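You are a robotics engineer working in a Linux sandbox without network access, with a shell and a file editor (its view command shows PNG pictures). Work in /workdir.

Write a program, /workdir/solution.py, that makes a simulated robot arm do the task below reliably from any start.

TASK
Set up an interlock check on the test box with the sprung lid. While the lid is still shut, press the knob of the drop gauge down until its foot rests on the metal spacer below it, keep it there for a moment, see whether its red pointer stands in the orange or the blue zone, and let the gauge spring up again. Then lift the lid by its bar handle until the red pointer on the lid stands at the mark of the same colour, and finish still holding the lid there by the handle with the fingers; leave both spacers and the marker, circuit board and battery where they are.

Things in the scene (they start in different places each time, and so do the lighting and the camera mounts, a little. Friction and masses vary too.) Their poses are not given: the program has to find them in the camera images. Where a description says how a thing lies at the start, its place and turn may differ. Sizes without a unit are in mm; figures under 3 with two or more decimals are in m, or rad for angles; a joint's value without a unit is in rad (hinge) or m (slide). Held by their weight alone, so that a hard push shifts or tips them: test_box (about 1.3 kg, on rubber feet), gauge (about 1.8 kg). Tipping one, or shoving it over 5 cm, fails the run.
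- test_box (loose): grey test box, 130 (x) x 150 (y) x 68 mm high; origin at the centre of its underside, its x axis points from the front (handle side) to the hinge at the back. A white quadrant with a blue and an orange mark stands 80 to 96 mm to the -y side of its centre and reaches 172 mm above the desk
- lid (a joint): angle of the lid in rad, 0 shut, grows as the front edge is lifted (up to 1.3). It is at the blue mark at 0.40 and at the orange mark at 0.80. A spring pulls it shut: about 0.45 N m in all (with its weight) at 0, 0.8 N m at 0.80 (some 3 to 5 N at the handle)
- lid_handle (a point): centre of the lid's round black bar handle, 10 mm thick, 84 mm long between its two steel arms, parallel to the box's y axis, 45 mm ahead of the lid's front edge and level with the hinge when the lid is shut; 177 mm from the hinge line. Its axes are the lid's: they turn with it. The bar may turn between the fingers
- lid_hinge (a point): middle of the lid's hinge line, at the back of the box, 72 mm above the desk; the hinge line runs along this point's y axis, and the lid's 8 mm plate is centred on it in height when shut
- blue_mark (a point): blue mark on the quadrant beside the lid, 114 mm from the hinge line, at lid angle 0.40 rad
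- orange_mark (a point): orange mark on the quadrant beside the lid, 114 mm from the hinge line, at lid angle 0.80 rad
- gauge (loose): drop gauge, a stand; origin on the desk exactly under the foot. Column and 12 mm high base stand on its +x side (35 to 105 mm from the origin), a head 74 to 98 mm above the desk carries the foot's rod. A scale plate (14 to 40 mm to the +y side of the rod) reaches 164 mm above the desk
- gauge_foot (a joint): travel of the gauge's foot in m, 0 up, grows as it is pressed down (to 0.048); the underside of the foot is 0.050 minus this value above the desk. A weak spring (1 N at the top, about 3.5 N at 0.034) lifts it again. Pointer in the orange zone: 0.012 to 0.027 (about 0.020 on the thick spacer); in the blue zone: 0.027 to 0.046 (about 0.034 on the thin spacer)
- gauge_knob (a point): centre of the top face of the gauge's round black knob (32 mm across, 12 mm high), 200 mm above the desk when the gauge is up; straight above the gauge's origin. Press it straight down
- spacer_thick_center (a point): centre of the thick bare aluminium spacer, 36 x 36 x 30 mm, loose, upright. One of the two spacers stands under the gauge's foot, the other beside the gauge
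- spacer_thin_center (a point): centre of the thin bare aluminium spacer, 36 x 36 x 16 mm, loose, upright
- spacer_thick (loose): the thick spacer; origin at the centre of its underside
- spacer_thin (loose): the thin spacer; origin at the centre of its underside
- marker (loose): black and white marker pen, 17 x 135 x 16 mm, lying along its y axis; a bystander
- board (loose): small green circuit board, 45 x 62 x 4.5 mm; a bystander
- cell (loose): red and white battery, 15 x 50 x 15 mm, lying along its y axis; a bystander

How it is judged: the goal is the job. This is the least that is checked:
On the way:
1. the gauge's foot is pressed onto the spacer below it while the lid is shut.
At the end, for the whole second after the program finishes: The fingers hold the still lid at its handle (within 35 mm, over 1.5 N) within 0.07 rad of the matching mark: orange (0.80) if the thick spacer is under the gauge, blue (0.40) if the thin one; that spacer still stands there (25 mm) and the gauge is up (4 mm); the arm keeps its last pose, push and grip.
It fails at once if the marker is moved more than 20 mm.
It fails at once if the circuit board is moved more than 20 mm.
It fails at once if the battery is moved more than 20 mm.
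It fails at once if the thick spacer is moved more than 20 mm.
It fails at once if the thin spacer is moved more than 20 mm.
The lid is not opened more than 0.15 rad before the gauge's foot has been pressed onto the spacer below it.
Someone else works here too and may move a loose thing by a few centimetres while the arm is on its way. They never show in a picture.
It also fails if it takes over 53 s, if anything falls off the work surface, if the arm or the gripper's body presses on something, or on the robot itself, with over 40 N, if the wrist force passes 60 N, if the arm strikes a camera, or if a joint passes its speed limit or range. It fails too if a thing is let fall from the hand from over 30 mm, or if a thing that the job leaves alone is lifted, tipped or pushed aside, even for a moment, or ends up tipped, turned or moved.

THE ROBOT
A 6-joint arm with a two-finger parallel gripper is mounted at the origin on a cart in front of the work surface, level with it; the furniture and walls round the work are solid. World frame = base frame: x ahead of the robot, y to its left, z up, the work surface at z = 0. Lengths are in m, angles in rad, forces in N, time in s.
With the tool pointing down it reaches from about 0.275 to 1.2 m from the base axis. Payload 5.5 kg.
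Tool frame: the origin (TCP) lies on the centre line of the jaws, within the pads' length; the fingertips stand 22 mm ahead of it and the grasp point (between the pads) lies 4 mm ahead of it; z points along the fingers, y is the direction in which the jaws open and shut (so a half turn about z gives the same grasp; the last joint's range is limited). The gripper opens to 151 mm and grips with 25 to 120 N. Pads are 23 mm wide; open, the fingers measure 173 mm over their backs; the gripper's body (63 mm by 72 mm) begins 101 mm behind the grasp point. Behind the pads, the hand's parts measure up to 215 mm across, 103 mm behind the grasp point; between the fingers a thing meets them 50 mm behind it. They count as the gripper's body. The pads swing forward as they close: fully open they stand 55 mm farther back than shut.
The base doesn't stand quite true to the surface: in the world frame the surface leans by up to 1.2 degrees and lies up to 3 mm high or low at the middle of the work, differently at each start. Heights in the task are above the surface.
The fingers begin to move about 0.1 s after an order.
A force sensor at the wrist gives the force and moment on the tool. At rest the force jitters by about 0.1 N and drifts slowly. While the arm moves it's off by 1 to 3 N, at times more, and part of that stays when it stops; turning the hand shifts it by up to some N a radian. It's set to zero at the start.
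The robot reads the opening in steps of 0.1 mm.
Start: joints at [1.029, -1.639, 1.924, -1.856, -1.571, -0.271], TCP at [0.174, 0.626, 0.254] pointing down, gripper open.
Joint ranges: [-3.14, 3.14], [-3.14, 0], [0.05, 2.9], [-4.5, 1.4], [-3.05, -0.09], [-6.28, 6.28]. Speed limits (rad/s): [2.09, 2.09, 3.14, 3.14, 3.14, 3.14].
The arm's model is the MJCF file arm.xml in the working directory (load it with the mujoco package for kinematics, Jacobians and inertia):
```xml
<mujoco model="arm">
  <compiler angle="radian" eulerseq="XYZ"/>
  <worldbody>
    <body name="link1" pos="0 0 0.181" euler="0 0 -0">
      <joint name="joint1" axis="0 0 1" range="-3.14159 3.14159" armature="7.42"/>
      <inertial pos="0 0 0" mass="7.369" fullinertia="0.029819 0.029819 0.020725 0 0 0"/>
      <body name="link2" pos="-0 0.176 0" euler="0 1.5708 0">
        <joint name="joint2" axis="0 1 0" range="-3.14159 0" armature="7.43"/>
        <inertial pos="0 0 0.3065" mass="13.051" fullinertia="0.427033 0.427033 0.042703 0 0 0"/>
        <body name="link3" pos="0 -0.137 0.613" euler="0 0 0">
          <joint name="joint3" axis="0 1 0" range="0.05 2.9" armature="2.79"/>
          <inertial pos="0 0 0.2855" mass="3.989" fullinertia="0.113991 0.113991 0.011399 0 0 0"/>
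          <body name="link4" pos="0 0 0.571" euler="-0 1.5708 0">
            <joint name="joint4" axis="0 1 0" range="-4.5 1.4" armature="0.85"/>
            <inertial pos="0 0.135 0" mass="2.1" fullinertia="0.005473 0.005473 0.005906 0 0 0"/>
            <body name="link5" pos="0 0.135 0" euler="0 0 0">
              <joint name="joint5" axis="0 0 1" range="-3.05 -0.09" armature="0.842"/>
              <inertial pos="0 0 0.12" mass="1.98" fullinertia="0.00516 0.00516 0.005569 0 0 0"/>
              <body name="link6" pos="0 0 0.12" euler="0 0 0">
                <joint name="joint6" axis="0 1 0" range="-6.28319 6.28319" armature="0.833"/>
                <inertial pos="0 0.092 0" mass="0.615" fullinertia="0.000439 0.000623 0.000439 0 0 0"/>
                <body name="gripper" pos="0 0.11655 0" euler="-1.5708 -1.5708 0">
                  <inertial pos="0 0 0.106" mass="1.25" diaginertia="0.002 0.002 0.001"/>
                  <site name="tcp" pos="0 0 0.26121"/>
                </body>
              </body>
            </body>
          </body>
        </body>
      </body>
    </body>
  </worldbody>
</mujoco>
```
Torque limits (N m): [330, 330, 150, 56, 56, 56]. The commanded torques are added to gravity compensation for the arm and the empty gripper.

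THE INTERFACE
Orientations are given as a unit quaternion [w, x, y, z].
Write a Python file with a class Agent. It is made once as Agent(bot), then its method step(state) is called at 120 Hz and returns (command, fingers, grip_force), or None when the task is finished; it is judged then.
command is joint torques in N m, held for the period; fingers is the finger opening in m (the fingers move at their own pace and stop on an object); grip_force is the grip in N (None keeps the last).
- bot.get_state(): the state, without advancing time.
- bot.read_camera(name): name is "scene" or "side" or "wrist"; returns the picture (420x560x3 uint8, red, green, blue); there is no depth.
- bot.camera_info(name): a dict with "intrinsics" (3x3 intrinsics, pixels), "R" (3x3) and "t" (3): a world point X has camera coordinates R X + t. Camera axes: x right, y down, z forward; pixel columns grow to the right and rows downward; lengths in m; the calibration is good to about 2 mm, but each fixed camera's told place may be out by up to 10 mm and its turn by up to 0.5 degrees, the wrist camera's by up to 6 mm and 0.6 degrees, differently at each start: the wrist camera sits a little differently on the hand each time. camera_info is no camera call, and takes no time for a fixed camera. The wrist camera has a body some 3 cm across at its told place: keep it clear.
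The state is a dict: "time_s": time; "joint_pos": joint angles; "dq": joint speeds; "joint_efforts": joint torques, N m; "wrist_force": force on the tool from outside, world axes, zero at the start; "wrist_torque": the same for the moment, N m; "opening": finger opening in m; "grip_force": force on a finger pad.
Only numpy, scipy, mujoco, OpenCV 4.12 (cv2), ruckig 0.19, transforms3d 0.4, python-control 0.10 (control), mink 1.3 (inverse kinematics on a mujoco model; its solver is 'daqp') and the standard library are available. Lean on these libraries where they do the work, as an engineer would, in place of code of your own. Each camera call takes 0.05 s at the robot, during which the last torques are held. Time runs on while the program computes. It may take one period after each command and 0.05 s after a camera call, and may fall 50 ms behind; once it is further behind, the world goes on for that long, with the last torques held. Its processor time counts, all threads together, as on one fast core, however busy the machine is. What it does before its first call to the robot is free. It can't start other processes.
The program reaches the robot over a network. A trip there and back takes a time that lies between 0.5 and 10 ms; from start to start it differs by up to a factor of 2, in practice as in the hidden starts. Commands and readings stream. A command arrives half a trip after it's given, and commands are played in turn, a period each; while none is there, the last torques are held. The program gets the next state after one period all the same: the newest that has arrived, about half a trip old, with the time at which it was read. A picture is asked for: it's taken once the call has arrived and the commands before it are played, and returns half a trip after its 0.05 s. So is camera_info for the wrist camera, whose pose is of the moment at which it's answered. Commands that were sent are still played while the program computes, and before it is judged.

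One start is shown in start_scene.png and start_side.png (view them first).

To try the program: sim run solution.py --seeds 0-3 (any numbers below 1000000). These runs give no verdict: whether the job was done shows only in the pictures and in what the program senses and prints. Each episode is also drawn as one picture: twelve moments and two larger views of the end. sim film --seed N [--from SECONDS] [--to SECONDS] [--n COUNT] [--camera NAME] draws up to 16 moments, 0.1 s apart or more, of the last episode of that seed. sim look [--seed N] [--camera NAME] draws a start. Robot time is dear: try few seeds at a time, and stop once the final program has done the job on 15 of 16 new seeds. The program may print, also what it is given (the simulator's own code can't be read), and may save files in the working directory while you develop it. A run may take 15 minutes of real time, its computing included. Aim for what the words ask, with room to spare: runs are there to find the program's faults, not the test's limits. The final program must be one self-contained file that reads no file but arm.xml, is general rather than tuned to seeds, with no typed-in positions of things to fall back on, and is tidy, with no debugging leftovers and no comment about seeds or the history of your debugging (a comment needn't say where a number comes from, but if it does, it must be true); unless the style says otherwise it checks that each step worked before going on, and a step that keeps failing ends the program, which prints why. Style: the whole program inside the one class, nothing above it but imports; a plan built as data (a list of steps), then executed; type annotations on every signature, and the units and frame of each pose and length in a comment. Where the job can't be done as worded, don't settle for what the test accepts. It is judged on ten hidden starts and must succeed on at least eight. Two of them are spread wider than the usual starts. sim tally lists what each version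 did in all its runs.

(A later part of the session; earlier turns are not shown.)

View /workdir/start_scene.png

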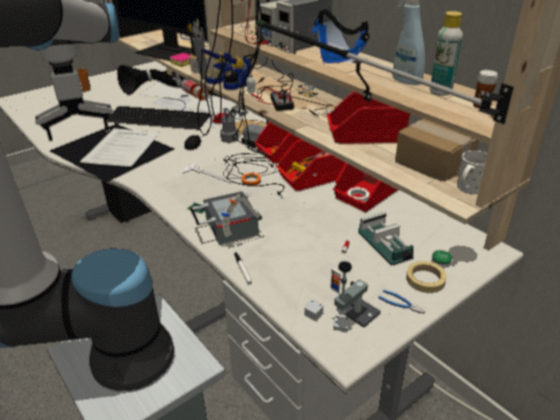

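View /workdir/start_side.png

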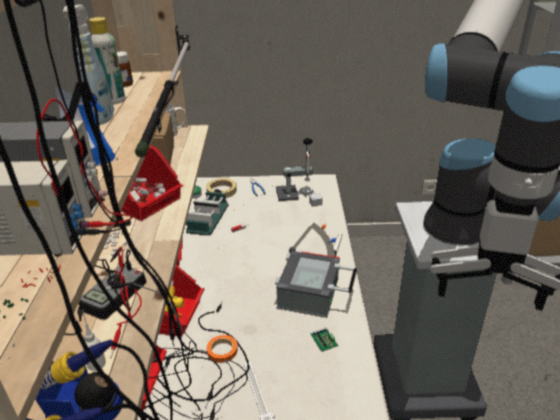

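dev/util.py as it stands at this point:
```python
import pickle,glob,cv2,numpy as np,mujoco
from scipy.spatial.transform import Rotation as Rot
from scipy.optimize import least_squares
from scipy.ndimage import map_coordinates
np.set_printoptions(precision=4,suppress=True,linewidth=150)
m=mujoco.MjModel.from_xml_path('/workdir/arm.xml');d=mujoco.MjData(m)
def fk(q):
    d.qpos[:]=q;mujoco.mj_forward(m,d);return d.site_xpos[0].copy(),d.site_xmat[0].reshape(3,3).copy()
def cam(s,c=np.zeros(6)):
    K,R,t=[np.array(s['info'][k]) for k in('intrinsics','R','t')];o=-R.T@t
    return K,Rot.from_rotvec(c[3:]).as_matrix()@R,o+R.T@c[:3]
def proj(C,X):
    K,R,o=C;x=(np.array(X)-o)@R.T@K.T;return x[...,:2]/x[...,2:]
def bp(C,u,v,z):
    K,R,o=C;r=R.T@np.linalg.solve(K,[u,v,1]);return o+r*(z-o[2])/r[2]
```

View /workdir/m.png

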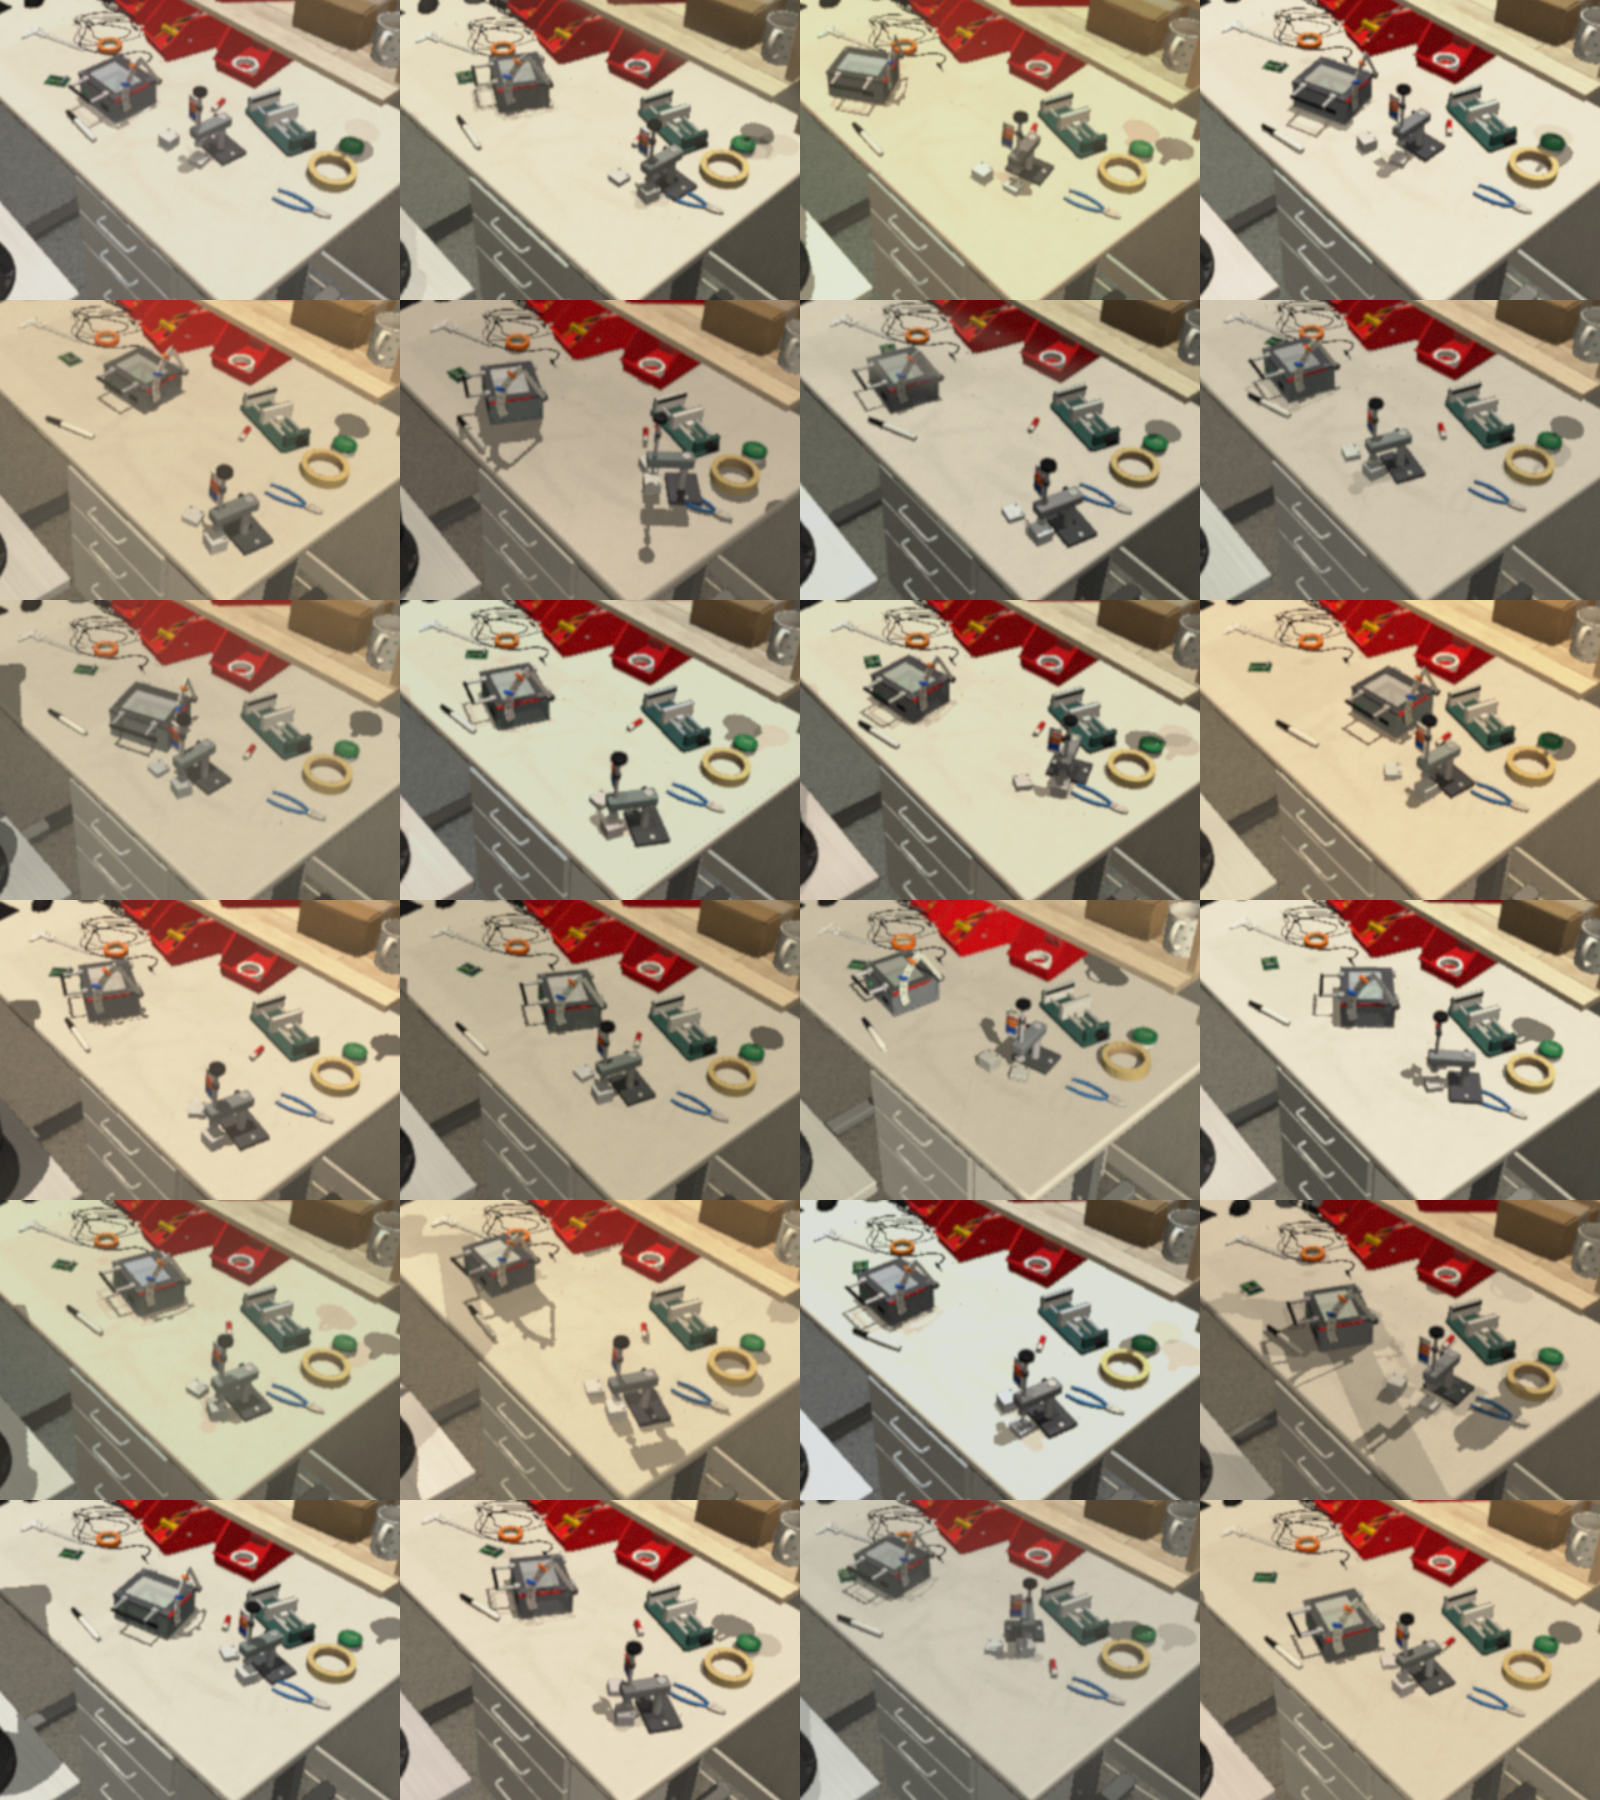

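```bash
cd /workdir/dev; cat > g.py <<'E'
from util import *
S=[pickle.load(open(f,'rb'))[0] for f in sorted(glob.glob('/workdir/data/c_*.pkl'))]
c=np.load('/workdir/data/ba1.npy')[6:12];out=[]
for i in(3,4,5):
    C=cam(S[1][i],c);u=proj(C,bp(cam(S[1][5],c),378,140,.135)).round().astype(int)-[35,30];print(u)
    im=cv2.resize(S[1][i]['img'][u[1]:u[1]+60,u[0]:u[0]+60,::-1],None,fx=10,fy=10,interpolation=cv2.INTER_CUBIC);out.append(im)
cv2.imwrite('/workdir/m.png',np.hstack(out))
E
python g.py
```

View /workdir/m.png

```text
[149 132]
[332 157]
[343 110]
```

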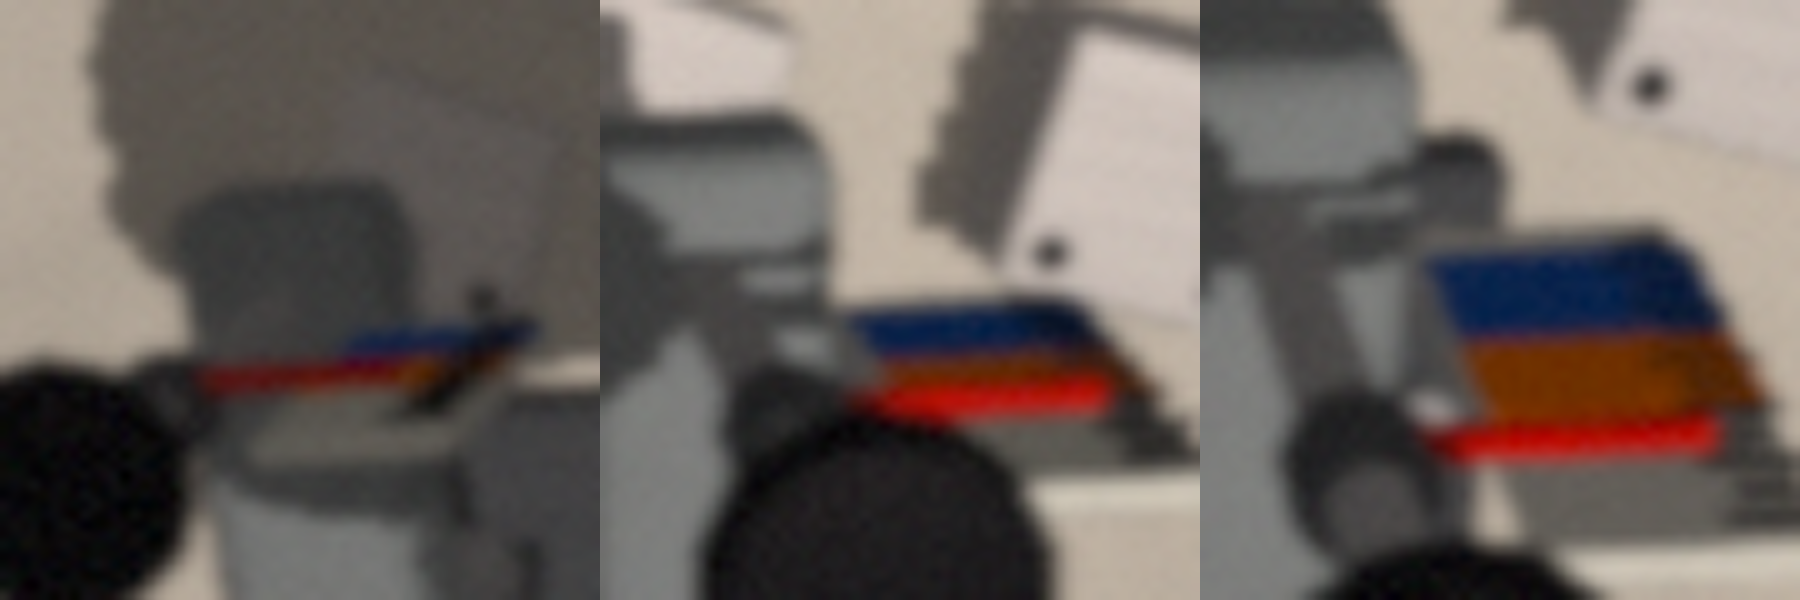

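```bash
cd /workdir/dev; cat > g2.py <<'E'
from util import *
S=[pickle.load(open(f,'rb'))[0] for f in sorted(glob.glob('/workdir/data/c_*.pkl'))]
c=np.load('/workdir/data/ba1.npy')[6:12];C={i:cam(S[1][i],c) for i in(3,4,5)}
off={3:(149,132,0),4:(332,157,600),5:(343,110,1200)}
def px(i,u,v):o=off[i];return np.array([o[0]+(u-o[2])/10-.5,o[1]+v/10-.5])
P=dict(blue_bl={3:(345,335),4:(845,316),5:(1425,260)},blue_br={3:(540,318),4:(1080,302),5:(1685,243)},bound_l={4:(885,362),5:(1462,343)},bound_r={3:(512,352),4:(1120,345),5:(1728,328)},ptip={3:(400,368),4:(1112,395),5:(1720,432)},proot={3:(200,383),4:(860,403),5:(1435,447)})
X={}
for k,o in P.items():
    r=least_squares(lambda x:np.concatenate([proj(C[i],x)-px(i,*p) for i,p in o.items()]),[.5,-.1,.13]);X[k]=r.x;print(k,r.x,np.abs(r.fun).max())
K={3:(154.3,181),4:(359.5,215.5),5:(290+468/6-.5,70+(1335-660)/6-.5)}
r=least_squares(lambda x:np.concatenate([proj(C[i],x)-p for i,p in K.items()]),[.5,-.1,.19]);print(r.x,r.fun);k=r.x
e=X['blue_br']-X['blue_bl'];yaw=np.arctan2(-e[0],e[1]);print(yaw)
for n,x in X.items():print(n,(Rot.from_euler('z',-yaw).apply(x-k)+[0,0,.194])*1e3)
E
python g2.py
```

```text
blue_bl [ 0.4791 -0.0885  0.1115] 0.9307595849412849
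blue_br [ 0.4783 -0.0619  0.1086] 0.5231910980830605
bound_l [ 0.4811 -0.0865  0.1234] 0.3031199759244032
bound_r [ 0.4784 -0.0622  0.1266] 0.7148472570585511
ptip [ 0.4746 -0.0708  0.1546] 0.4721106055323503
proot [ 0.4754 -0.0962  0.1559] 0.9217724963469891
[ 0.4796 -0.1021  0.1954] [ 0.7472 -0.9086 -0.4841 -0.4675 -0.0677  1.0538]
0.030222283857221754
blue_bl [ -0.142   13.5868 110.1224]
blue_br [ -0.142   40.2291 107.2239]
bound_l [  1.9635  15.5844 122.0277]
bound_r [ -0.05    39.9117 125.2522]
ptip [ -4.0929  31.4537 153.1684]
proot [ -4.0774   5.9896 154.5115]
```

```bash
cd /workdir; cat > solution.py <<'E'
from functools import partial
from typing import Any, Callable, Generator, NamedTuple, Optional

import cv2
import mink
import mujoco
import numpy as np
import ruckig
from scipy.interpolate import CubicSpline
from scipy.ndimage import map_coordinates
from scipy.optimize import least_squares
from scipy.spatial.transform import Rotation


class Agent:
    """Interlock check: press and read the drop gauge, then hold the lid at the matching mark.

    Units are m, rad, N and s. The world frame is the robot's base frame.
    A hand pose is [x, y, z, yaw, tilt]: the TCP in the world frame, the wrist camera's heading
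    about world z, and how far the fingers point from straight down towards that heading.
    The pose of the box or the gauge is [x, y, z, yaw]: its origin in the world frame.
    An outline is an (n, 2, 3) array of short edge pieces, each with its brighter side on its
    left as the camera sees it.
    """

    Action = Generator[None, None, Any]  # yields once per control period

    class Failed(Exception):
        """A step's check did not hold."""

    class Step(NamedTuple):
        name: str
        action: Callable[[], "Agent.Action"]
        retry_from: str  # the step to go back to if this one fails

    class View(NamedTuple):
        image: np.ndarray  # RGB
        intrinsics: np.ndarray  # pixels
        axes: np.ndarray  # the camera's axes as columns, world frame
        origin: np.ndarray  # m, world frame
        clear: np.ndarray  # 1 where the fingers hide nothing

        def pixels(self, points: np.ndarray) -> np.ndarray:
            """Column and row of points (m, world frame)."""
            rays = (points - self.origin) @ self.axes @ self.intrinsics.T
            return rays[..., :2] / rays[..., 2:]

    # Arm
    JOINT_SPEED = 0.55 * np.array([2.09, 2.09, 3.14, 3.14, 3.14, 3.14])  # rad/s
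    JOINT_ACCELERATION = np.array([2.0, 2.0, 2.5, 4.0, 4.0, 5.0])  # rad/s^2
    JOINT_DRAG = np.array([4.5, 3.5, 0.7, 0.45, 0.3, 0.5])  # N m s/rad
    STIFFNESS, DAMPING = 256.0, 28.0  # 1/s^2 and 1/s, per unit of inertia
    BUMP_FORCE = 15.0  # N, stops a move that should touch nothing
    TRIES = 3

    # Gripper: m, tool frame
    PAD_HALF_WIDTH = 0.0115
    TIP_SHUT, TIP_OPEN = 0.022, -0.033  # z of the fingertips
    GRASP_POINT = 0.004  # z
    FULL_OPENING, HANDLE_OPENING = 0.151, 0.040
    GRIP = 30.0  # N

    # Work area: m, world frame
    WORK_AREA = np.array([[0.32, -0.40], [0.78, 0.52]])  # lowest and highest x, y searched
    SURVEY_POSES = np.array([[0.50, 0.23, 0.46, 0.0, 0.0], [0.50, -0.10, 0.46, 0.0, 0.0]])
    TRAVEL_HEIGHT = 0.27  # TCP z at which the hand clears the gauge and the box

    # Gauge: m, gauge frame
    KNOB_TOP, KNOB_HEIGHT, KNOB_RADIUS = 0.200, 0.012, 0.016
    POINTER_X, POINTER_Z = -0.004, 0.153  # the pointer when the gauge is up; the scale is at x = 0
    SCALE_Y = np.linspace(0.020, 0.029, 4)  # where the pointer runs over the zones
    ZONES = {"orange": (0.012, 0.027), "blue": (0.027, 0.046)}  # travel of the foot
    PRESS_FORCE = 9.0  # N, twice the most that the gauge's spring gives

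    # Box: m, box frame with the lid shut
    HINGE = np.array([0.067, 0.0, 0.072])
    HANDLE = np.array([-0.110, 0.0, 0.072])
    BAR_RADIUS, BAR_HALF_LENGTH = 0.005, 0.038
    WINDOW_X, WINDOW_HALF_Y, WINDOW_Z = (-0.043, 0.037), 0.056, 0.074
    MARKS = {"blue": 0.40, "orange": 0.80}  # rad, lid angle

    def __init__(self, bot: Any) -> None:
        cv2.setNumThreads(1)
        self.bot = bot
        self.model = mujoco.MjModel.from_xml_path("arm.xml")
        self.data = mujoco.MjData(self.model)
        self.ik_state = mink.Configuration(self.model)
        self.ik_task = mink.FrameTask("tcp", "site", position_cost=1.0, orientation_cost=1.0)
        self.ik_limits = [mink.ConfigurationLimit(self.model)]

        self.state = bot.get_state()
        self.force = np.array(self.state["wrist_force"])  # N, world frame, smoothed
        self.q_ref = np.array(self.state["joint_pos"])
        self.dq_ref, self.ddq_ref = np.zeros(6), np.zeros(6)
        tcp, tool = self.tool_frame()
        self.hand = np.r_[tcp, np.arctan2(-tool[1, 0], -tool[0, 0]), 0.0]  # commanded hand pose
        self.opening = self.FULL_OPENING  # m, commanded
        self.give = 0.0  # share of the level stiffness that is let go

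        camera = bot.camera_info("wrist")
        axes = np.array(camera["R"]).T
        self.intrinsics = np.array(camera["intrinsics"])
        self.camera_axes = tool.T @ axes  # tool frame
        self.camera_origin = tool.T @ (-axes @ np.array(camera["t"]) - tcp)  # m, tool frame

        self.gauge: Optional[np.ndarray] = None  # pose, world frame
        self.box: Optional[np.ndarray] = None  # pose, world frame
        self.travel = 0.0  # m, of the gauge's foot as felt by the arm
        self.colour = ""  # the zone that the gauge's pointer stood in
        self.grasp: Optional[np.ndarray] = None  # hand pose at the handle of the shut lid
        self.lid_angle = 0.0  # rad, commanded
        self.program = self.execute(self.make_plan())

    # ---------------------------------------------------------------- plan

    def make_plan(self) -> list["Agent.Step"]:
        return [
            self.Step("calibrate the camera", self.calibrate_camera, "calibrate the camera"),
            self.Step("survey the desk", self.survey, "survey the desk"),
            self.Step("find the gauge", self.find_gauge, "survey the desk"),
            self.Step("press the knob", self.press_knob, "find the gauge"),
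            self.Step("read the pointer", self.read_gauge, "find the gauge"),
            self.Step("release the knob", self.release_knob, "find the gauge"),
            self.Step("find the box", self.find_box, "find the box"),
            self.Step("grasp the handle", self.grasp_handle, "find the box"),
            self.Step("lift the lid", self.lift_lid, "find the box"),
            self.Step("hold at the mark", self.hold_at_mark, "find the box"),
        ]

    def execute(self, plan: list["Agent.Step"]) -> Action:
        """Run the steps in turn; after a failure back off and resume from an earlier step."""
        names = [step.name for step in plan]
        failures = dict.fromkeys(names, 0)
        index = 0
        while index < len(plan):
            step = plan[index]
            try:
                yield from step.action()
                index += 1
            except self.Failed as reason:
                print(f"{self.state['time_s']:.1f} s: could not {step.name}: {reason}")
                failures[step.name] += 1
                try:
                    yield from self.back_off()
                    self.require(failures[step.name] < self.TRIES, f"failed {self.TRIES} times")
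                except self.Failed as last_reason:
                    print(f"Giving up on '{step.name}': {last_reason}")
                    return
                index = names.index(step.retry_from)
        print(f"Done: holding the lid at the {self.colour} mark")

    def require(self, condition: bool, reason: str) -> None:
        if not condition:
            raise self.Failed(reason)

    def back_off(self) -> Action:
        """Lower the lid and let go of it if it is held, then rise clear of everything."""
        if self.grasp is not None:
            if self.holds_bar():
                yield from self.swing_lid(0.0)
            self.grasp, self.lid_angle, self.opening = None, 0.0, self.HANDLE_OPENING
            yield from self.wait(0.7)
            while self.give > 0.0:
                self.give = max(0.0, self.give - 0.02)
                yield
        yield from self.rise()

    # ---------------------------------------------------------------- steps

    def calibrate_camera(self) -> Action:
        """Correct the camera's place on the hand from where it sees the open fingertips."""
        yield from self.wait(0.05)
        half = self.state["opening"] / 2
        x, z = self.PAD_HALF_WIDTH, self.TIP_OPEN
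        tips = np.concatenate([  # m, tool frame: the end and the inner side of each finger
            self.edge([x, -half - 0.008, z], [x, -half, z], 8),
            self.edge([x, -half, z], [x, -half, z - 0.025], 8),
            self.edge([x, half, z - 0.025], [x, half, z], 8),
            self.edge([x, half, z], [x, half + 0.008, z], 8)])
        view = self.look()
        view = view._replace(axes=self.camera_axes, origin=self.camera_origin, clear=np.ones_like(view.clear))

        def seen(error: np.ndarray) -> np.ndarray:
            turn = Rotation.from_rotvec(error[3:]).as_matrix()
            return view._replace(axes=turn @ view.axes, origin=view.origin + error[:3]).pixels(tips)

        spread = np.array([0.004] * 3 + [0.005] * 3)
        error, share = self.fit_outline(view, seen, np.zeros(6), spread, (18, 10, 4, 2))
        self.require(share > 0.7 and np.abs(error[:3]).max() < 0.01, "the fingertips are not seen clearly")
        self.camera_origin = self.camera_origin + error[:3]
        self.camera_axes = Rotation.from_rotvec(error[3:]).as_matrix() @ self.camera_axes

    def survey(self) -> Action:
        """Look over the work area from high up and keep the best sight of the box and the gauge."""
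        self.opening = self.FULL_OPENING
        boxes, gauges = [], []
        for pose in self.SURVEY_POSES:
            yield from self.move(pose)
            view = self.look()
            boxes.append((yield from self.detect_box(view, self.WORK_AREA, np.arange(-1.4, 1.41, 0.1))))
            gauges.append((yield from self.detect_gauge(view, self.WORK_AREA)))
        self.box, box_score = boxes[np.argmax([score for _, score in boxes])]
        self.gauge, gauge_score = gauges[np.argmax([score for _, score in gauges])]
        self.require(box_score > 0.5, "the box is not in sight")
        self.require(gauge_score > 0.3, "the gauge is not in sight")

    def find_gauge(self) -> Action:
        """Measure the gauge from in front of its scale, then close in until it stays put."""
        self.opening = 0.0
        yield from self.move(self.knob_pose(0.08, beyond=0.04))
        yield from self.measure_gauge()
        for _ in range(4):
            yield from self.move(self.knob_pose(0.03, beyond=0.025))
            if (yield from self.measure_gauge()) < 0.006:
                return
        raise self.Failed("the gauge does not stay in one place")

    def press_knob(self) -> Action:
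        """Press the knob straight down until something far stiffer than the spring stops it."""
        yield from self.move(self.knob_pose(0.010))
        unloaded = self.force[2]
        top = self.knob_pose(0.0)[2]
        stopped = yield from self.follow(self.line_to(self.knob_pose(-0.050)), 0.02, self.PRESS_FORCE)
        self.require(stopped, "nothing stopped the fingers")
        for _ in range(2):
            yield from self.wait(0.2)
            lacking = self.PRESS_FORCE - (self.force[2] - unloaded)
            if lacking > 1.0:
                yield from self.follow(self.line_to(self.hand - [0, 0, 0.004, 0, 0]), 0.004, lacking)
        yield from self.wait(0.2)
        self.travel = top - self.tool_frame()[0][2]
        self.require(self.force[2] - unloaded > 0.65 * self.PRESS_FORCE, "the foot is not resting on anything")
        self.require(0.012 < self.travel < 0.042, f"stopped after {self.travel * 1000:.0f} mm, not on a spacer")

    def read_gauge(self) -> Action:
        """Keep the foot on the spacer and see which zone the pointer stands in."""
        yield from self.wait(0.6)
        seen = self.pointer_travel(self.look())
        yield from self.wait(0.6)
        self.colour = self.zone(seen)
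        report = f"pointer seen at {seen * 1000:.1f} mm, knob pressed by {self.travel * 1000:.1f} mm"
        self.require(self.colour != "" and abs(seen - self.travel) < 0.008, report)
        print(f"Gauge reads {self.colour}: {report}")

    def release_knob(self) -> Action:
        """Let the gauge rise under the fingers and see that it is up again."""
        yield from self.follow(self.line_to(self.knob_pose(0.010)), 0.05, 2 * self.BUMP_FORCE)
        yield from self.move(self.knob_pose(0.03, beyond=0.025))
        self.require(self.zone(self.pointer_travel(self.look())) == "", "the gauge has not sprung up")
        yield from self.rise()

    def find_box(self) -> Action:
        """Measure the box from above its handle, then close in until it stays put."""
        self.opening = self.HANDLE_OPENING
        yield from self.move(self.handle_pose(self.TRAVEL_HEIGHT - self.HANDLE[2]))
        yield from self.measure_box()
        yield from self.move(self.handle_pose(0.13))
        yield from self.measure_box()
        for _ in range(4):
            yield from self.move(self.handle_pose(0.045))
            if (yield from self.measure_box()) < 0.004:
                return
            yield from self.move(self.hand + [0, 0, 0.04, 0, 0])
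        raise self.Failed("the box does not stay in one place")

    def grasp_handle(self) -> Action:
        """Lower the fingers either side of the bar and close them on it."""
        yield from self.move(self.handle_pose(0.0), 0.08)
        self.require((yield from self.measure_box()) < 0.006, "the box has moved")
        self.grasp, self.opening, self.give = self.hand.copy(), 0.0, 0.9
        yield from self.wait(1.0)
        self.require(self.holds_bar(), f"the fingers closed to {self.state['opening'] * 1000:.1f} mm")

    def lift_lid(self) -> Action:
        yield from self.swing_lid(self.MARKS[self.colour])
        self.require(self.holds_bar(), "the bar slipped out of the fingers")

    def hold_at_mark(self) -> Action:
        yield from self.wait(0.4)
        self.look()
        yield from self.wait(1.0)
        self.look()

    # ---------------------------------------------------------------- poses

    @staticmethod
    def placed(pose: np.ndarray, points: Any) -> np.ndarray:
        """World coordinates (m) of points given in the frame of the box or the gauge."""
        cos, sin = np.cos(pose[3]), np.sin(pose[3])
        return np.asarray(points) @ np.array([[cos, sin, 0], [-sin, cos, 0], [0, 0, 1]]) + pose[:3]

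    def lid_points(self, points: np.ndarray, angle: float) -> np.ndarray:
        """Where points of the shut lid are at a lid angle (m, box frame)."""
        return (points - self.HINGE) @ Rotation.from_euler("y", angle).as_matrix().T + self.HINGE

    @staticmethod
    def tool_axes(yaw: float, tilt: float) -> np.ndarray:
        """The tool's axes as columns in the world frame."""
        return Rotation.from_euler("ZY", [yaw, np.pi - tilt]).as_matrix()

    def knob_pose(self, above: float, beyond: float = 0.0) -> np.ndarray:
        """Hand pose with the shut fingertips' lower edge above and beyond (m, gauge z and x) the knob.

        The hand leans back, as far as the room beside the base allows, so that the camera faces the scale.
        """
        point = self.placed(self.gauge, [beyond, 0.0, self.KNOB_TOP + above])
        tilt = np.clip((np.hypot(*self.gauge[:2]) - 0.32) / 0.4, 0.1, 0.3)
        tip = self.tool_axes(self.gauge[3], tilt) @ [self.PAD_HALF_WIDTH, 0.0, self.TIP_SHUT]
        return np.r_[point - tip, self.gauge[3], tilt]

    def handle_pose(self, above: float) -> np.ndarray:
        """Hand pose with the grasp point above (m) the shut lid's bar and the camera over the quadrant."""
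        point = self.placed(self.box, self.HANDLE + [0.0, 0.0, above + self.GRASP_POINT])
        return np.r_[point, self.box[3] + np.pi / 2, 0.0]

    # ---------------------------------------------------------------- vision

    def look(self) -> "Agent.View":
        """A wrist picture, taken with the arm at rest."""
        image = np.asarray(self.bot.read_camera("wrist"))
        tcp, tool = self.tool_frame()
        clear = np.ones(image.shape[:2], np.float32)
        view = self.View(image, self.intrinsics, tool @ self.camera_axes, tcp + tool @ self.camera_origin, clear)
        opening = self.state["opening"]
        tip_z = self.TIP_SHUT if opening < self.FULL_OPENING - 0.01 else self.TIP_OPEN
        corners = np.array([[self.PAD_HALF_WIDTH, side * (opening / 2 + 0.055), tip_z] for side in (-1, 1)])
        (left, top), (right, _) = view.pixels(tcp + corners @ tool.T).astype(int)
        clear[top - 4:, max(left, 0):right] = 0.0
        return view

    @staticmethod
    def sample(channel: np.ndarray, pixels: np.ndarray) -> np.ndarray:
        return map_coordinates(channel, [pixels[..., 1], pixels[..., 0]], order=1)

    def tint(self, view: "Agent.View", colour: str, points: np.ndarray) -> np.ndarray:
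        """How purely points (m, world frame) show a colour: about 0 for grey, 0.3 or more for paint."""
        pixels = view.pixels(points)
        red, green, blue = (self.sample(view.image[..., i].astype(np.float32), pixels) for i in range(3))
        excess = {"red": red - green - np.abs(green - blue),
                  "orange": 2 * np.minimum(red - green, green - blue),
                  "blue": blue - red}[colour]
        return np.maximum(excess, 0.0) / (red + green + blue + 30.0)

    @staticmethod
    def edge(start: Any, end: Any, count: int) -> np.ndarray:
        """Outline of a straight edge, leaving out its corners."""
        points = np.linspace(start, end, count + 3)[1:-1]
        return np.stack([points[:-1], points[1:]], axis=1)

    def lid_outline(self) -> np.ndarray:
        """The bright window and the black bar of the shut lid (m, box frame)."""
        (front, back), half, z = self.WINDOW_X, self.WINDOW_HALF_Y, self.WINDOW_Z
        corners = np.array([[front, -half, z], [back, -half, z], [back, half, z], [front, half, z]])
        edges = [self.edge(corners[i - 1], corners[i], 20) for i in range(4)]
        for side in (-1, 1):
            flank = self.HANDLE + [side * self.BAR_RADIUS, 0.0, 0.0]
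            along = np.array([0.0, side * self.BAR_HALF_LENGTH, 0.0])
            edges.append(self.edge(flank + along, flank - along, 12))
        return np.concatenate(edges)

    def knob_outline(self, towards_camera: np.ndarray) -> np.ndarray:
        """The black knob's silhouette seen from a direction (m, world axes, from the gauge's origin)."""
        angles = -np.linspace(0.0, 2 * np.pi, 48, endpoint=False)[:, None] + [0.06, -0.06]
        rim = self.KNOB_RADIUS * np.stack([np.cos(angles), np.sin(angles)], axis=-1)
        near = rim[:, :1] @ towards_camera[:2] > 0.0
        return np.dstack([rim, np.broadcast_to(self.KNOB_TOP - self.KNOB_HEIGHT * near, angles.shape)])

    def search(self, view: "Agent.View", outline: np.ndarray, area: np.ndarray, yaws: np.ndarray,
               cell: float, count: int) -> Action:
        """The best poses for a level outline in an area (m, world frame), matched on a grid of cells (m)."""
        reach = int(np.linalg.norm(outline[..., :2], axis=-1).max() / cell) + 2
        xs, ys = (np.arange(low - reach * cell, high + reach * cell, cell) for low, high in area.T)
        grid = np.dstack([*np.meshgrid(xs, ys), np.full((len(ys), len(xs)), outline[..., 2].mean())])
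        pixels = view.pixels(grid).astype(np.float32)
        shade = np.log(cv2.GaussianBlur(view.image.mean(axis=2, dtype=np.float32), (0, 0), 0.8) + 15.0)
        top_view = cv2.GaussianBlur(cv2.remap(shade, pixels, None, cv2.INTER_LINEAR), (0, 0), 0.8)
        usable = cv2.erode(cv2.remap(view.clear, pixels, None, cv2.INTER_NEAREST), np.ones((7, 7)))
        slope = np.dstack(np.gradient(top_view)[::-1])
        slope *= (usable / (np.linalg.norm(slope, axis=2) + 0.08))[..., None]

        scores = []
        for yaw in yaws:
            pieces = self.placed(np.array([0.0, 0.0, 0.0, yaw]), outline)[..., :2]
            normals = (pieces[:, 1] - pieces[:, 0])[:, ::-1] * [-1, 1]
            columns, rows = np.rint(pieces.mean(axis=1) / cell + reach).astype(int).T
            template = np.zeros((2 * reach + 1, 2 * reach + 1, 2), np.float32)
            np.add.at(template, (rows, columns), normals / np.linalg.norm(normals, axis=1)[:, None])
            scores.append(cv2.matchTemplate(slope, template, cv2.TM_CCORR))
            yield
        best, best_yaw = np.max(scores, axis=0), yaws[np.argmax(scores, axis=0)]
        poses = []
        for _ in range(count):
            column, row = cv2.minMaxLoc(best)[3]
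            poses.append(np.array([xs[column + reach], ys[row + reach], 0.0, best_yaw[row, column]]))
            cv2.circle(best, (column, row), reach, float(best.min()), -1)
        return poses

    def fit_outline(self, view: "Agent.View", seen: Callable[[np.ndarray], np.ndarray], guess: np.ndarray,
                    spread: np.ndarray, reaches: tuple[int, ...]) -> tuple[np.ndarray, float]:
        """Adjust parameters until the outline in pixels, seen(parameters), lies on the picture's edges.

        Each pass looks for edges within its reach (pixels); spread is how far off the guess may be.
        Returns the parameters and the share of the outline that has found its edge.
        """
        shade = np.sqrt(cv2.GaussianBlur(view.image.mean(axis=2, dtype=np.float32), (0, 0), 0.8))

        def misses(parameters: np.ndarray) -> np.ndarray:
            return ((seen(parameters).mean(axis=1) - targets) * normals).sum(axis=1)

        def residuals(parameters: np.ndarray) -> np.ndarray:
            return np.r_[misses(parameters) * found, 0.5 * (parameters - guess) / spread]

        parameters = guess
        for reach in reaches:
            pieces = seen(parameters)
            normals = (pieces[:, 1] - pieces[:, 0])[:, ::-1] * [1, -1]
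            normals /= np.linalg.norm(normals, axis=1)[:, None]
            offsets = np.arange(-reach - 1, reach + 1.01, 0.25)
            probes = pieces.mean(axis=1)[:, None] + offsets[:, None] * normals[:, None]
            profile = self.sample(shade, probes)
            rises = (profile[:, 8:] - profile[:, :-8]) * self.sample(view.clear, probes).min(axis=1)[:, None]
            targets = probes[np.arange(len(probes)), rises.argmax(axis=1) + 4]
            found = rises.max(axis=1) > 0.5
            parameters = least_squares(residuals, parameters, loss="cauchy", f_scale=0.3 * reach,
                                       x_scale=spread, max_nfev=10).x
        return parameters, float(np.mean(found & (np.abs(misses(parameters)) < 1.2)))

    def detect_box(self, view: "Agent.View", area: np.ndarray, yaws: np.ndarray) -> Action:
        """The box's likeliest pose in an area (m, world frame) and a score from 0 to 1."""
        outline = self.lid_outline()

        def seen(pose: np.ndarray) -> np.ndarray:
            return view.pixels(self.placed(pose, outline))

        guess, = yield from self.search(view, outline, area, yaws, 0.003, 1)
        return self.fit_outline(view, seen, guess, np.array([0.01, 0.01, 0.005, 0.1]), (7, 4, 2))

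    def detect_gauge(self, view: "Agent.View", area: np.ndarray) -> Action:
        """The gauge's likeliest pose in an area (m, world frame) and a score from 0 to 1.

        A black disc counts as the knob if the coloured zones stand beside it; they also give the yaw.
        """
        yaws = np.arange(-1.3, 1.31, 0.02)
        results = []
        top_face = self.knob_outline(np.zeros(3)) - [0.0, 0.0, self.KNOB_HEIGHT / 2]
        for guess in (yield from self.search(view, top_face, area, np.zeros(1), 0.002, 3)):
            outline = self.knob_outline(view.origin - guess[:3])

            def seen(origin: np.ndarray) -> np.ndarray:
                return view.pixels(origin + outline)

            origin, share = self.fit_outline(view, seen, guess[:3], np.array([0.01, 0.01, 0.005]), (6, 3, 2))
            match = np.zeros(len(yaws))
            for colour, (low, high) in self.ZONES.items():
                patch = [[0.0, y, self.POINTER_Z - travel]
                         for y in np.linspace(0.015, 0.039, 7) for travel in np.linspace(low, high, 7)]
                points = np.array([self.placed(np.r_[origin, yaw], patch) for yaw in yaws])
                match += self.tint(view, colour, points).mean(axis=1)
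            results.append((np.r_[origin, yaws[match.argmax()]], share * (0.5 + min(match.max(), 0.5))))
            yield
        return results[np.argmax([score for _, score in results])]

    def measure_gauge(self) -> Action:
        """Update the gauge's pose from a fresh picture; returns how far (m) the knob has shifted."""
        pose, score = yield from self.detect_gauge(self.look(), self.gauge[:2] + np.array([[-0.08], [0.08]]))
        self.require(score > 0.4, "the knob and its scale are not in sight")
        shift, self.gauge = np.linalg.norm(pose[:2] - self.gauge[:2]), pose
        return shift

    def measure_box(self) -> Action:
        """Update the box's pose from a fresh picture; returns how far (m) the handle has shifted."""
        area, yaws = self.box[:2] + np.array([[-0.08], [0.08]]), self.box[3] + np.arange(-0.4, 0.41, 0.05)
        pose, score = yield from self.detect_box(self.look(), area, yaws)
        self.require(score > 0.35, "the lid is not in sight")
        shift, self.box = self.placed(pose, self.HANDLE) - self.placed(self.box, self.HANDLE), pose
        return np.linalg.norm(shift[:2])

    def pointer_travel(self, view: "Agent.View") -> float:
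        """Where the gauge's pointer stands on its scale (m of travel), free of parallax."""
        travels = np.arange(-0.015, 0.060, 0.0005)

        def painted(colour: str, x: float) -> np.ndarray:
            strip = [[[x, y, self.POINTER_Z - travel] for y in self.SCALE_Y] for travel in travels]
            tint = self.tint(view, colour, self.placed(self.gauge, strip)).mean(axis=1)
            self.require(tint.max() > 0.12, f"no {colour} is seen on the scale")
            return travels[tint > 0.6 * tint.max()]

        return float(np.median(painted("red", self.POINTER_X)))

    def zone(self, travel: float) -> str:
        """The colour of the zone at a travel (m), empty outside the zones."""
        return next((colour for colour, (low, high) in self.ZONES.items() if low <= travel < high), "")

    # ---------------------------------------------------------------- motion

    def tool_frame(self) -> tuple[np.ndarray, np.ndarray]:
        """The measured TCP (m) and the tool's axes as columns, world frame."""
        self.data.qpos[:] = self.state["joint_pos"]
        mujoco.mj_kinematics(self.model, self.data)
        site = self.data.site("tcp")
        return site.xpos.copy(), site.xmat.reshape(3, 3).copy()

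    def holds_bar(self) -> bool:
        return abs(self.state["opening"] - 2 * self.BAR_RADIUS) < 0.004 and self.state["grip_force"] > 10.0

    def joints_for(self, pose: np.ndarray, near: np.ndarray) -> np.ndarray:
        """Joint angles for a hand pose, close to the given ones."""
        turn = mink.SO3.from_matrix(self.tool_axes(*pose[3:]))
        self.ik_task.set_target(mink.SE3.from_rotation_and_translation(turn, pose[:3]))
        self.ik_state.update(near)
        for _ in range(20):
            change = mink.solve_ik(self.ik_state, [self.ik_task], 1.0, "daqp", 1e-6, limits=self.ik_limits)
            self.ik_state.integrate_inplace(change, 1.0)
            if np.linalg.norm(self.ik_task.compute_error(self.ik_state)) < 1e-5:
                return self.ik_state.q.copy()
        raise self.Failed("the pose is out of reach")

    def line_to(self, pose: np.ndarray) -> np.ndarray:
        return np.linspace(self.hand, pose, 9)

    def follow(self, poses: np.ndarray, speed: float, force_limit: float) -> Action:
        """Pass smoothly through hand poses at a TCP speed (m/s).

        Brakes and returns True if the wrist force changes by more than force_limit (N).
        """
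        joints = [self.q_ref]
        for pose in poses[1:]:
            joints.append(self.joints_for(pose, joints[-1]))
            yield
        knots = np.linspace(0.0, 1.0, len(poses))
        path = CubicSpline(knots, joints)
        rates = np.abs(path(knots, 1)).max(axis=0) + 1e-4
        length = np.linalg.norm(np.diff(poses[:, :3], axis=0), axis=1).sum() + 1e-4

        goal, timing, planner = ruckig.InputParameter(1), ruckig.Trajectory(1), ruckig.Ruckig(1)
        acceleration = min(5 * speed / length, (self.JOINT_ACCELERATION / rates).min())
        goal.current_position, goal.target_position = [0.0], [1.0]
        goal.max_velocity = [min(speed / length, (self.JOINT_SPEED / rates).min())]
        goal.max_acceleration, goal.max_jerk = [acceleration], [8 * acceleration]
        planner.calculate(goal, timing)

        start, start_force, stopped, elapsed = self.state["time_s"], self.force, False, 0.0
        while elapsed < timing.duration:
            elapsed = min(self.state["time_s"] - start, timing.duration)
            (s,), (ds,), (dds,) = timing.at_time(elapsed)
            self.q_ref, self.dq_ref = path(s), path(s, 1) * ds
            self.ddq_ref = path(s, 1) * dds + path(s, 2) * ds ** 2
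            if not stopped and np.linalg.norm(self.force - start_force) > force_limit:
                goal.control_interface = ruckig.ControlInterface.Velocity
                goal.current_position, goal.current_velocity, goal.current_acceleration = [s], [ds], [dds]
                goal.max_acceleration, goal.max_jerk = [3 * acceleration], [300 * acceleration]
                planner.calculate(goal, timing)
                start, stopped, elapsed = self.state["time_s"], True, 0.0
            yield
        self.dq_ref, self.ddq_ref = np.zeros(6), np.zeros(6)
        self.hand = CubicSpline(knots, poses)(s if timing.duration > 0.0 else 1.0)
        return stopped

    def move(self, pose: np.ndarray, speed: float = 0.45) -> Action:
        """Go straight to a hand pose without touching anything, and settle."""
        self.require(not (yield from self.follow(self.line_to(pose), speed, self.BUMP_FORCE)), "the hand hit something")
        yield from self.wait(0.15)

    def rise(self) -> Action:
        if self.hand[2] < self.TRAVEL_HEIGHT - 0.001:
            yield from self.follow(self.line_to(np.r_[self.hand[:2], self.TRAVEL_HEIGHT, self.hand[3:]]), 0.15, np.inf)

    def swing_lid(self, angle: float) -> Action:
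        """Carry the bar round the hinge to a lid angle. The hand stays upright, so the bar turns in it."""
        angles = np.linspace(self.lid_angle, angle, 9)
        arc = self.placed(self.box, [self.lid_points(self.HANDLE, a) for a in angles])
        poses = self.grasp + np.pad(arc - self.placed(self.box, self.HANDLE), ((0, 0), (0, 2)))
        stopped = yield from self.follow(poses, 0.05, 20.0)
        self.lid_angle = angles[np.linalg.norm(poses - self.hand, axis=1).argmin()]
        self.require(not stopped, "the lid resists")

    def wait(self, seconds: float) -> Action:
        end = self.state["time_s"] + seconds
        while self.state["time_s"] < end:
            yield

    def torques(self) -> np.ndarray:
        """Computed-torque tracking of the joint reference (N m, on top of gravity compensation)."""
        model, data = self.model, self.data
        data.qpos[:], data.qvel[:] = self.state["joint_pos"], 0.0
        mujoco.mj_forward(model, data)
        gravity = data.qfrc_bias.copy()
        data.qvel[:] = self.dq_ref
        mujoco.mj_forward(model, data)

        error = self.q_ref - data.qpos
        if self.give > 0.0:
            jacobian = np.zeros((6, 6))
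            mujoco.mj_jacSite(model, data, jacobian[:3], jacobian[3:], model.site("tcp").id)
            error -= self.give * np.linalg.solve(jacobian, np.r_[jacobian[:2] @ error, np.zeros(4)])
        acceleration = self.ddq_ref + self.STIFFNESS * error + self.DAMPING * (self.dq_ref - self.state["dq"])
        inertial = np.zeros(6)
        mujoco.mj_mulM(model, data, inertial, acceleration)
        return inertial + data.qfrc_bias - gravity + self.JOINT_DRAG * self.dq_ref

    def step(self, state: dict) -> Optional[tuple[np.ndarray, float, float]]:
        self.state = state
        self.force = 0.6 * self.force + 0.4 * np.asarray(state["wrist_force"])
        try:
            next(self.program)
        except StopIteration:
            return None
        return self.torques(), self.opening, self.GRIP
E
cat > dev/wrap.txt <<'E'

import pickle, time
Base = Agent
class Agent(Base):
    def __init__(s, bot):
        s.views=[]; s.log=[]; s.cur=''; s.extra=[]
        super().__init__(bot); s.told=(s.camera_origin.copy(),s.camera_axes.copy())
    def make_plan(s):
        def w(st):
            def a():
                s.cur=st.name; s.extra.append((st.name,s.state['time_s'])); yield from st.action()
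            return st._replace(action=a)
        return [w(x) for x in super().make_plan()]
    def look(s):
        v=super().look(); s.views.append(dict(step=s.cur,t=s.state['time_s'],view=tuple(v._replace(clear=v.clear.astype('u1'))),gauge=s.gauge,box=s.box,tool=s.tool_frame(),op=s.state['opening'],lid=s.lid_angle)); return v
    def detect_box(s,*a):
        r=yield from super().detect_box(*a); s.views[-1]['dbox']=r; return r
    def detect_gauge(s,*a):
        r=yield from super().detect_gauge(*a); s.views[-1]['dgauge']=r; return r
    def step(s,st):
        r=super().step(st)
        s.log.append(np.r_[st['time_s'],s.tool_frame()[0],st['wrist_force'],st['opening'],st['grip_force'],st['joint_pos'],s.q_ref])
        if r is None:
            fx={c:(s.bot.read_camera(c),s.bot.camera_info(c)) for c in('scene','side')}
            name='data/r_%d.pkl'%(time.time()*100%1e8); print(name,'cam',((s.camera_origin-s.told[0])*1e3).round(1))
            pickle.dump(dict(views=s.views,log=np.array(s.log),steps=s.extra,fixed=fx,colour=s.colour,travel=s.travel,box=s.box,grasp=s.grasp),open(name,'wb'))
        return r
E
cat > dev/go.sh <<'E'
cd /workdir; cat solution.py dev/wrap.txt > dev/rec.py; sim run dev/rec.py --seeds $1
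E
cat > dev/off.py <<'E'
import sys;sys.path[:0]=['/workdir','/workdir/dev']
from util import *
import os,time;os.chdir('/workdir')
from solution import Agent
def run(g):
    try:
        while True:next(g)
    except StopIteration as e:return e.value
class Bot:
    def __init__(s,sh):s.sh=sh;s.t=0
    def get_state(s):return dict(joint_pos=s.sh['q'],wrist_force=np.zeros(3),opening=s.sh['op'],time_s=0)
    def camera_info(s,n):return s.sh['info']
    def read_camera(s,n):return s.sh['img']
def agent():
    a=Agent(Bot(pickle.load(open(sorted(glob.glob('data/c_*.pkl'))[0],'rb'))[0][2]));a.wait=lambda t:iter(());return a
if __name__=='__main__':
  for f in sorted(glob.glob('data/c_*.pkl')):
    S=pickle.load(open(f,'rb'))[0];b=Bot(S[2]);a=Agent(b);a.wait=lambda t:iter(());o=a.camera_origin;A=a.camera_axes
    run(a.calibrate_camera());print('cam',A.T@(a.camera_origin-o))
    for i in range(2,7):
        b.sh=S[i];a.state=b.get_state();v=a.look();t=time.time()
        print(i,run(a.detect_box(v,a.WORK_AREA,np.arange(-1.4,1.41,.1))),round(time.time()-t,2),run(a.detect_gauge(v,a.WORK_AREA)),round(time.time()-t,2))
E
python dev/off.py
```

```text
Traceback (most recent call last):
  File "/workdir/dev/off.py", line 19, in <module>
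    run(a.calibrate_camera());print('cam',A.T@(a.camera_origin-o))
    ~~~^^^^^^^^^^^^^^^^^^^^^^
  File "/workdir/dev/off.py", line 7, in run
    while True:next(g)
               ~~~~^^^
  File "/workdir/solution.py", line 189, in calibrate_camera
    self.require(share > 0.7 and np.abs(error[:3]).max() < 0.01, "the fingertips are not seen clearly")
    ~~~~~~~~~~~~^^^^^^^^^^^^^^^^^^^^^^^^^^^^^^^^^^^^^^^^^^^^^^^^^^^^^^^^^^^^^^^^^^^^^^^^^^^^^^^^^^^^^^^
  File "/workdir/solution.py", line 154, in require
    raise self.Failed(reason)
solution.Agent.Failed: the fingertips are not seen clearly
```

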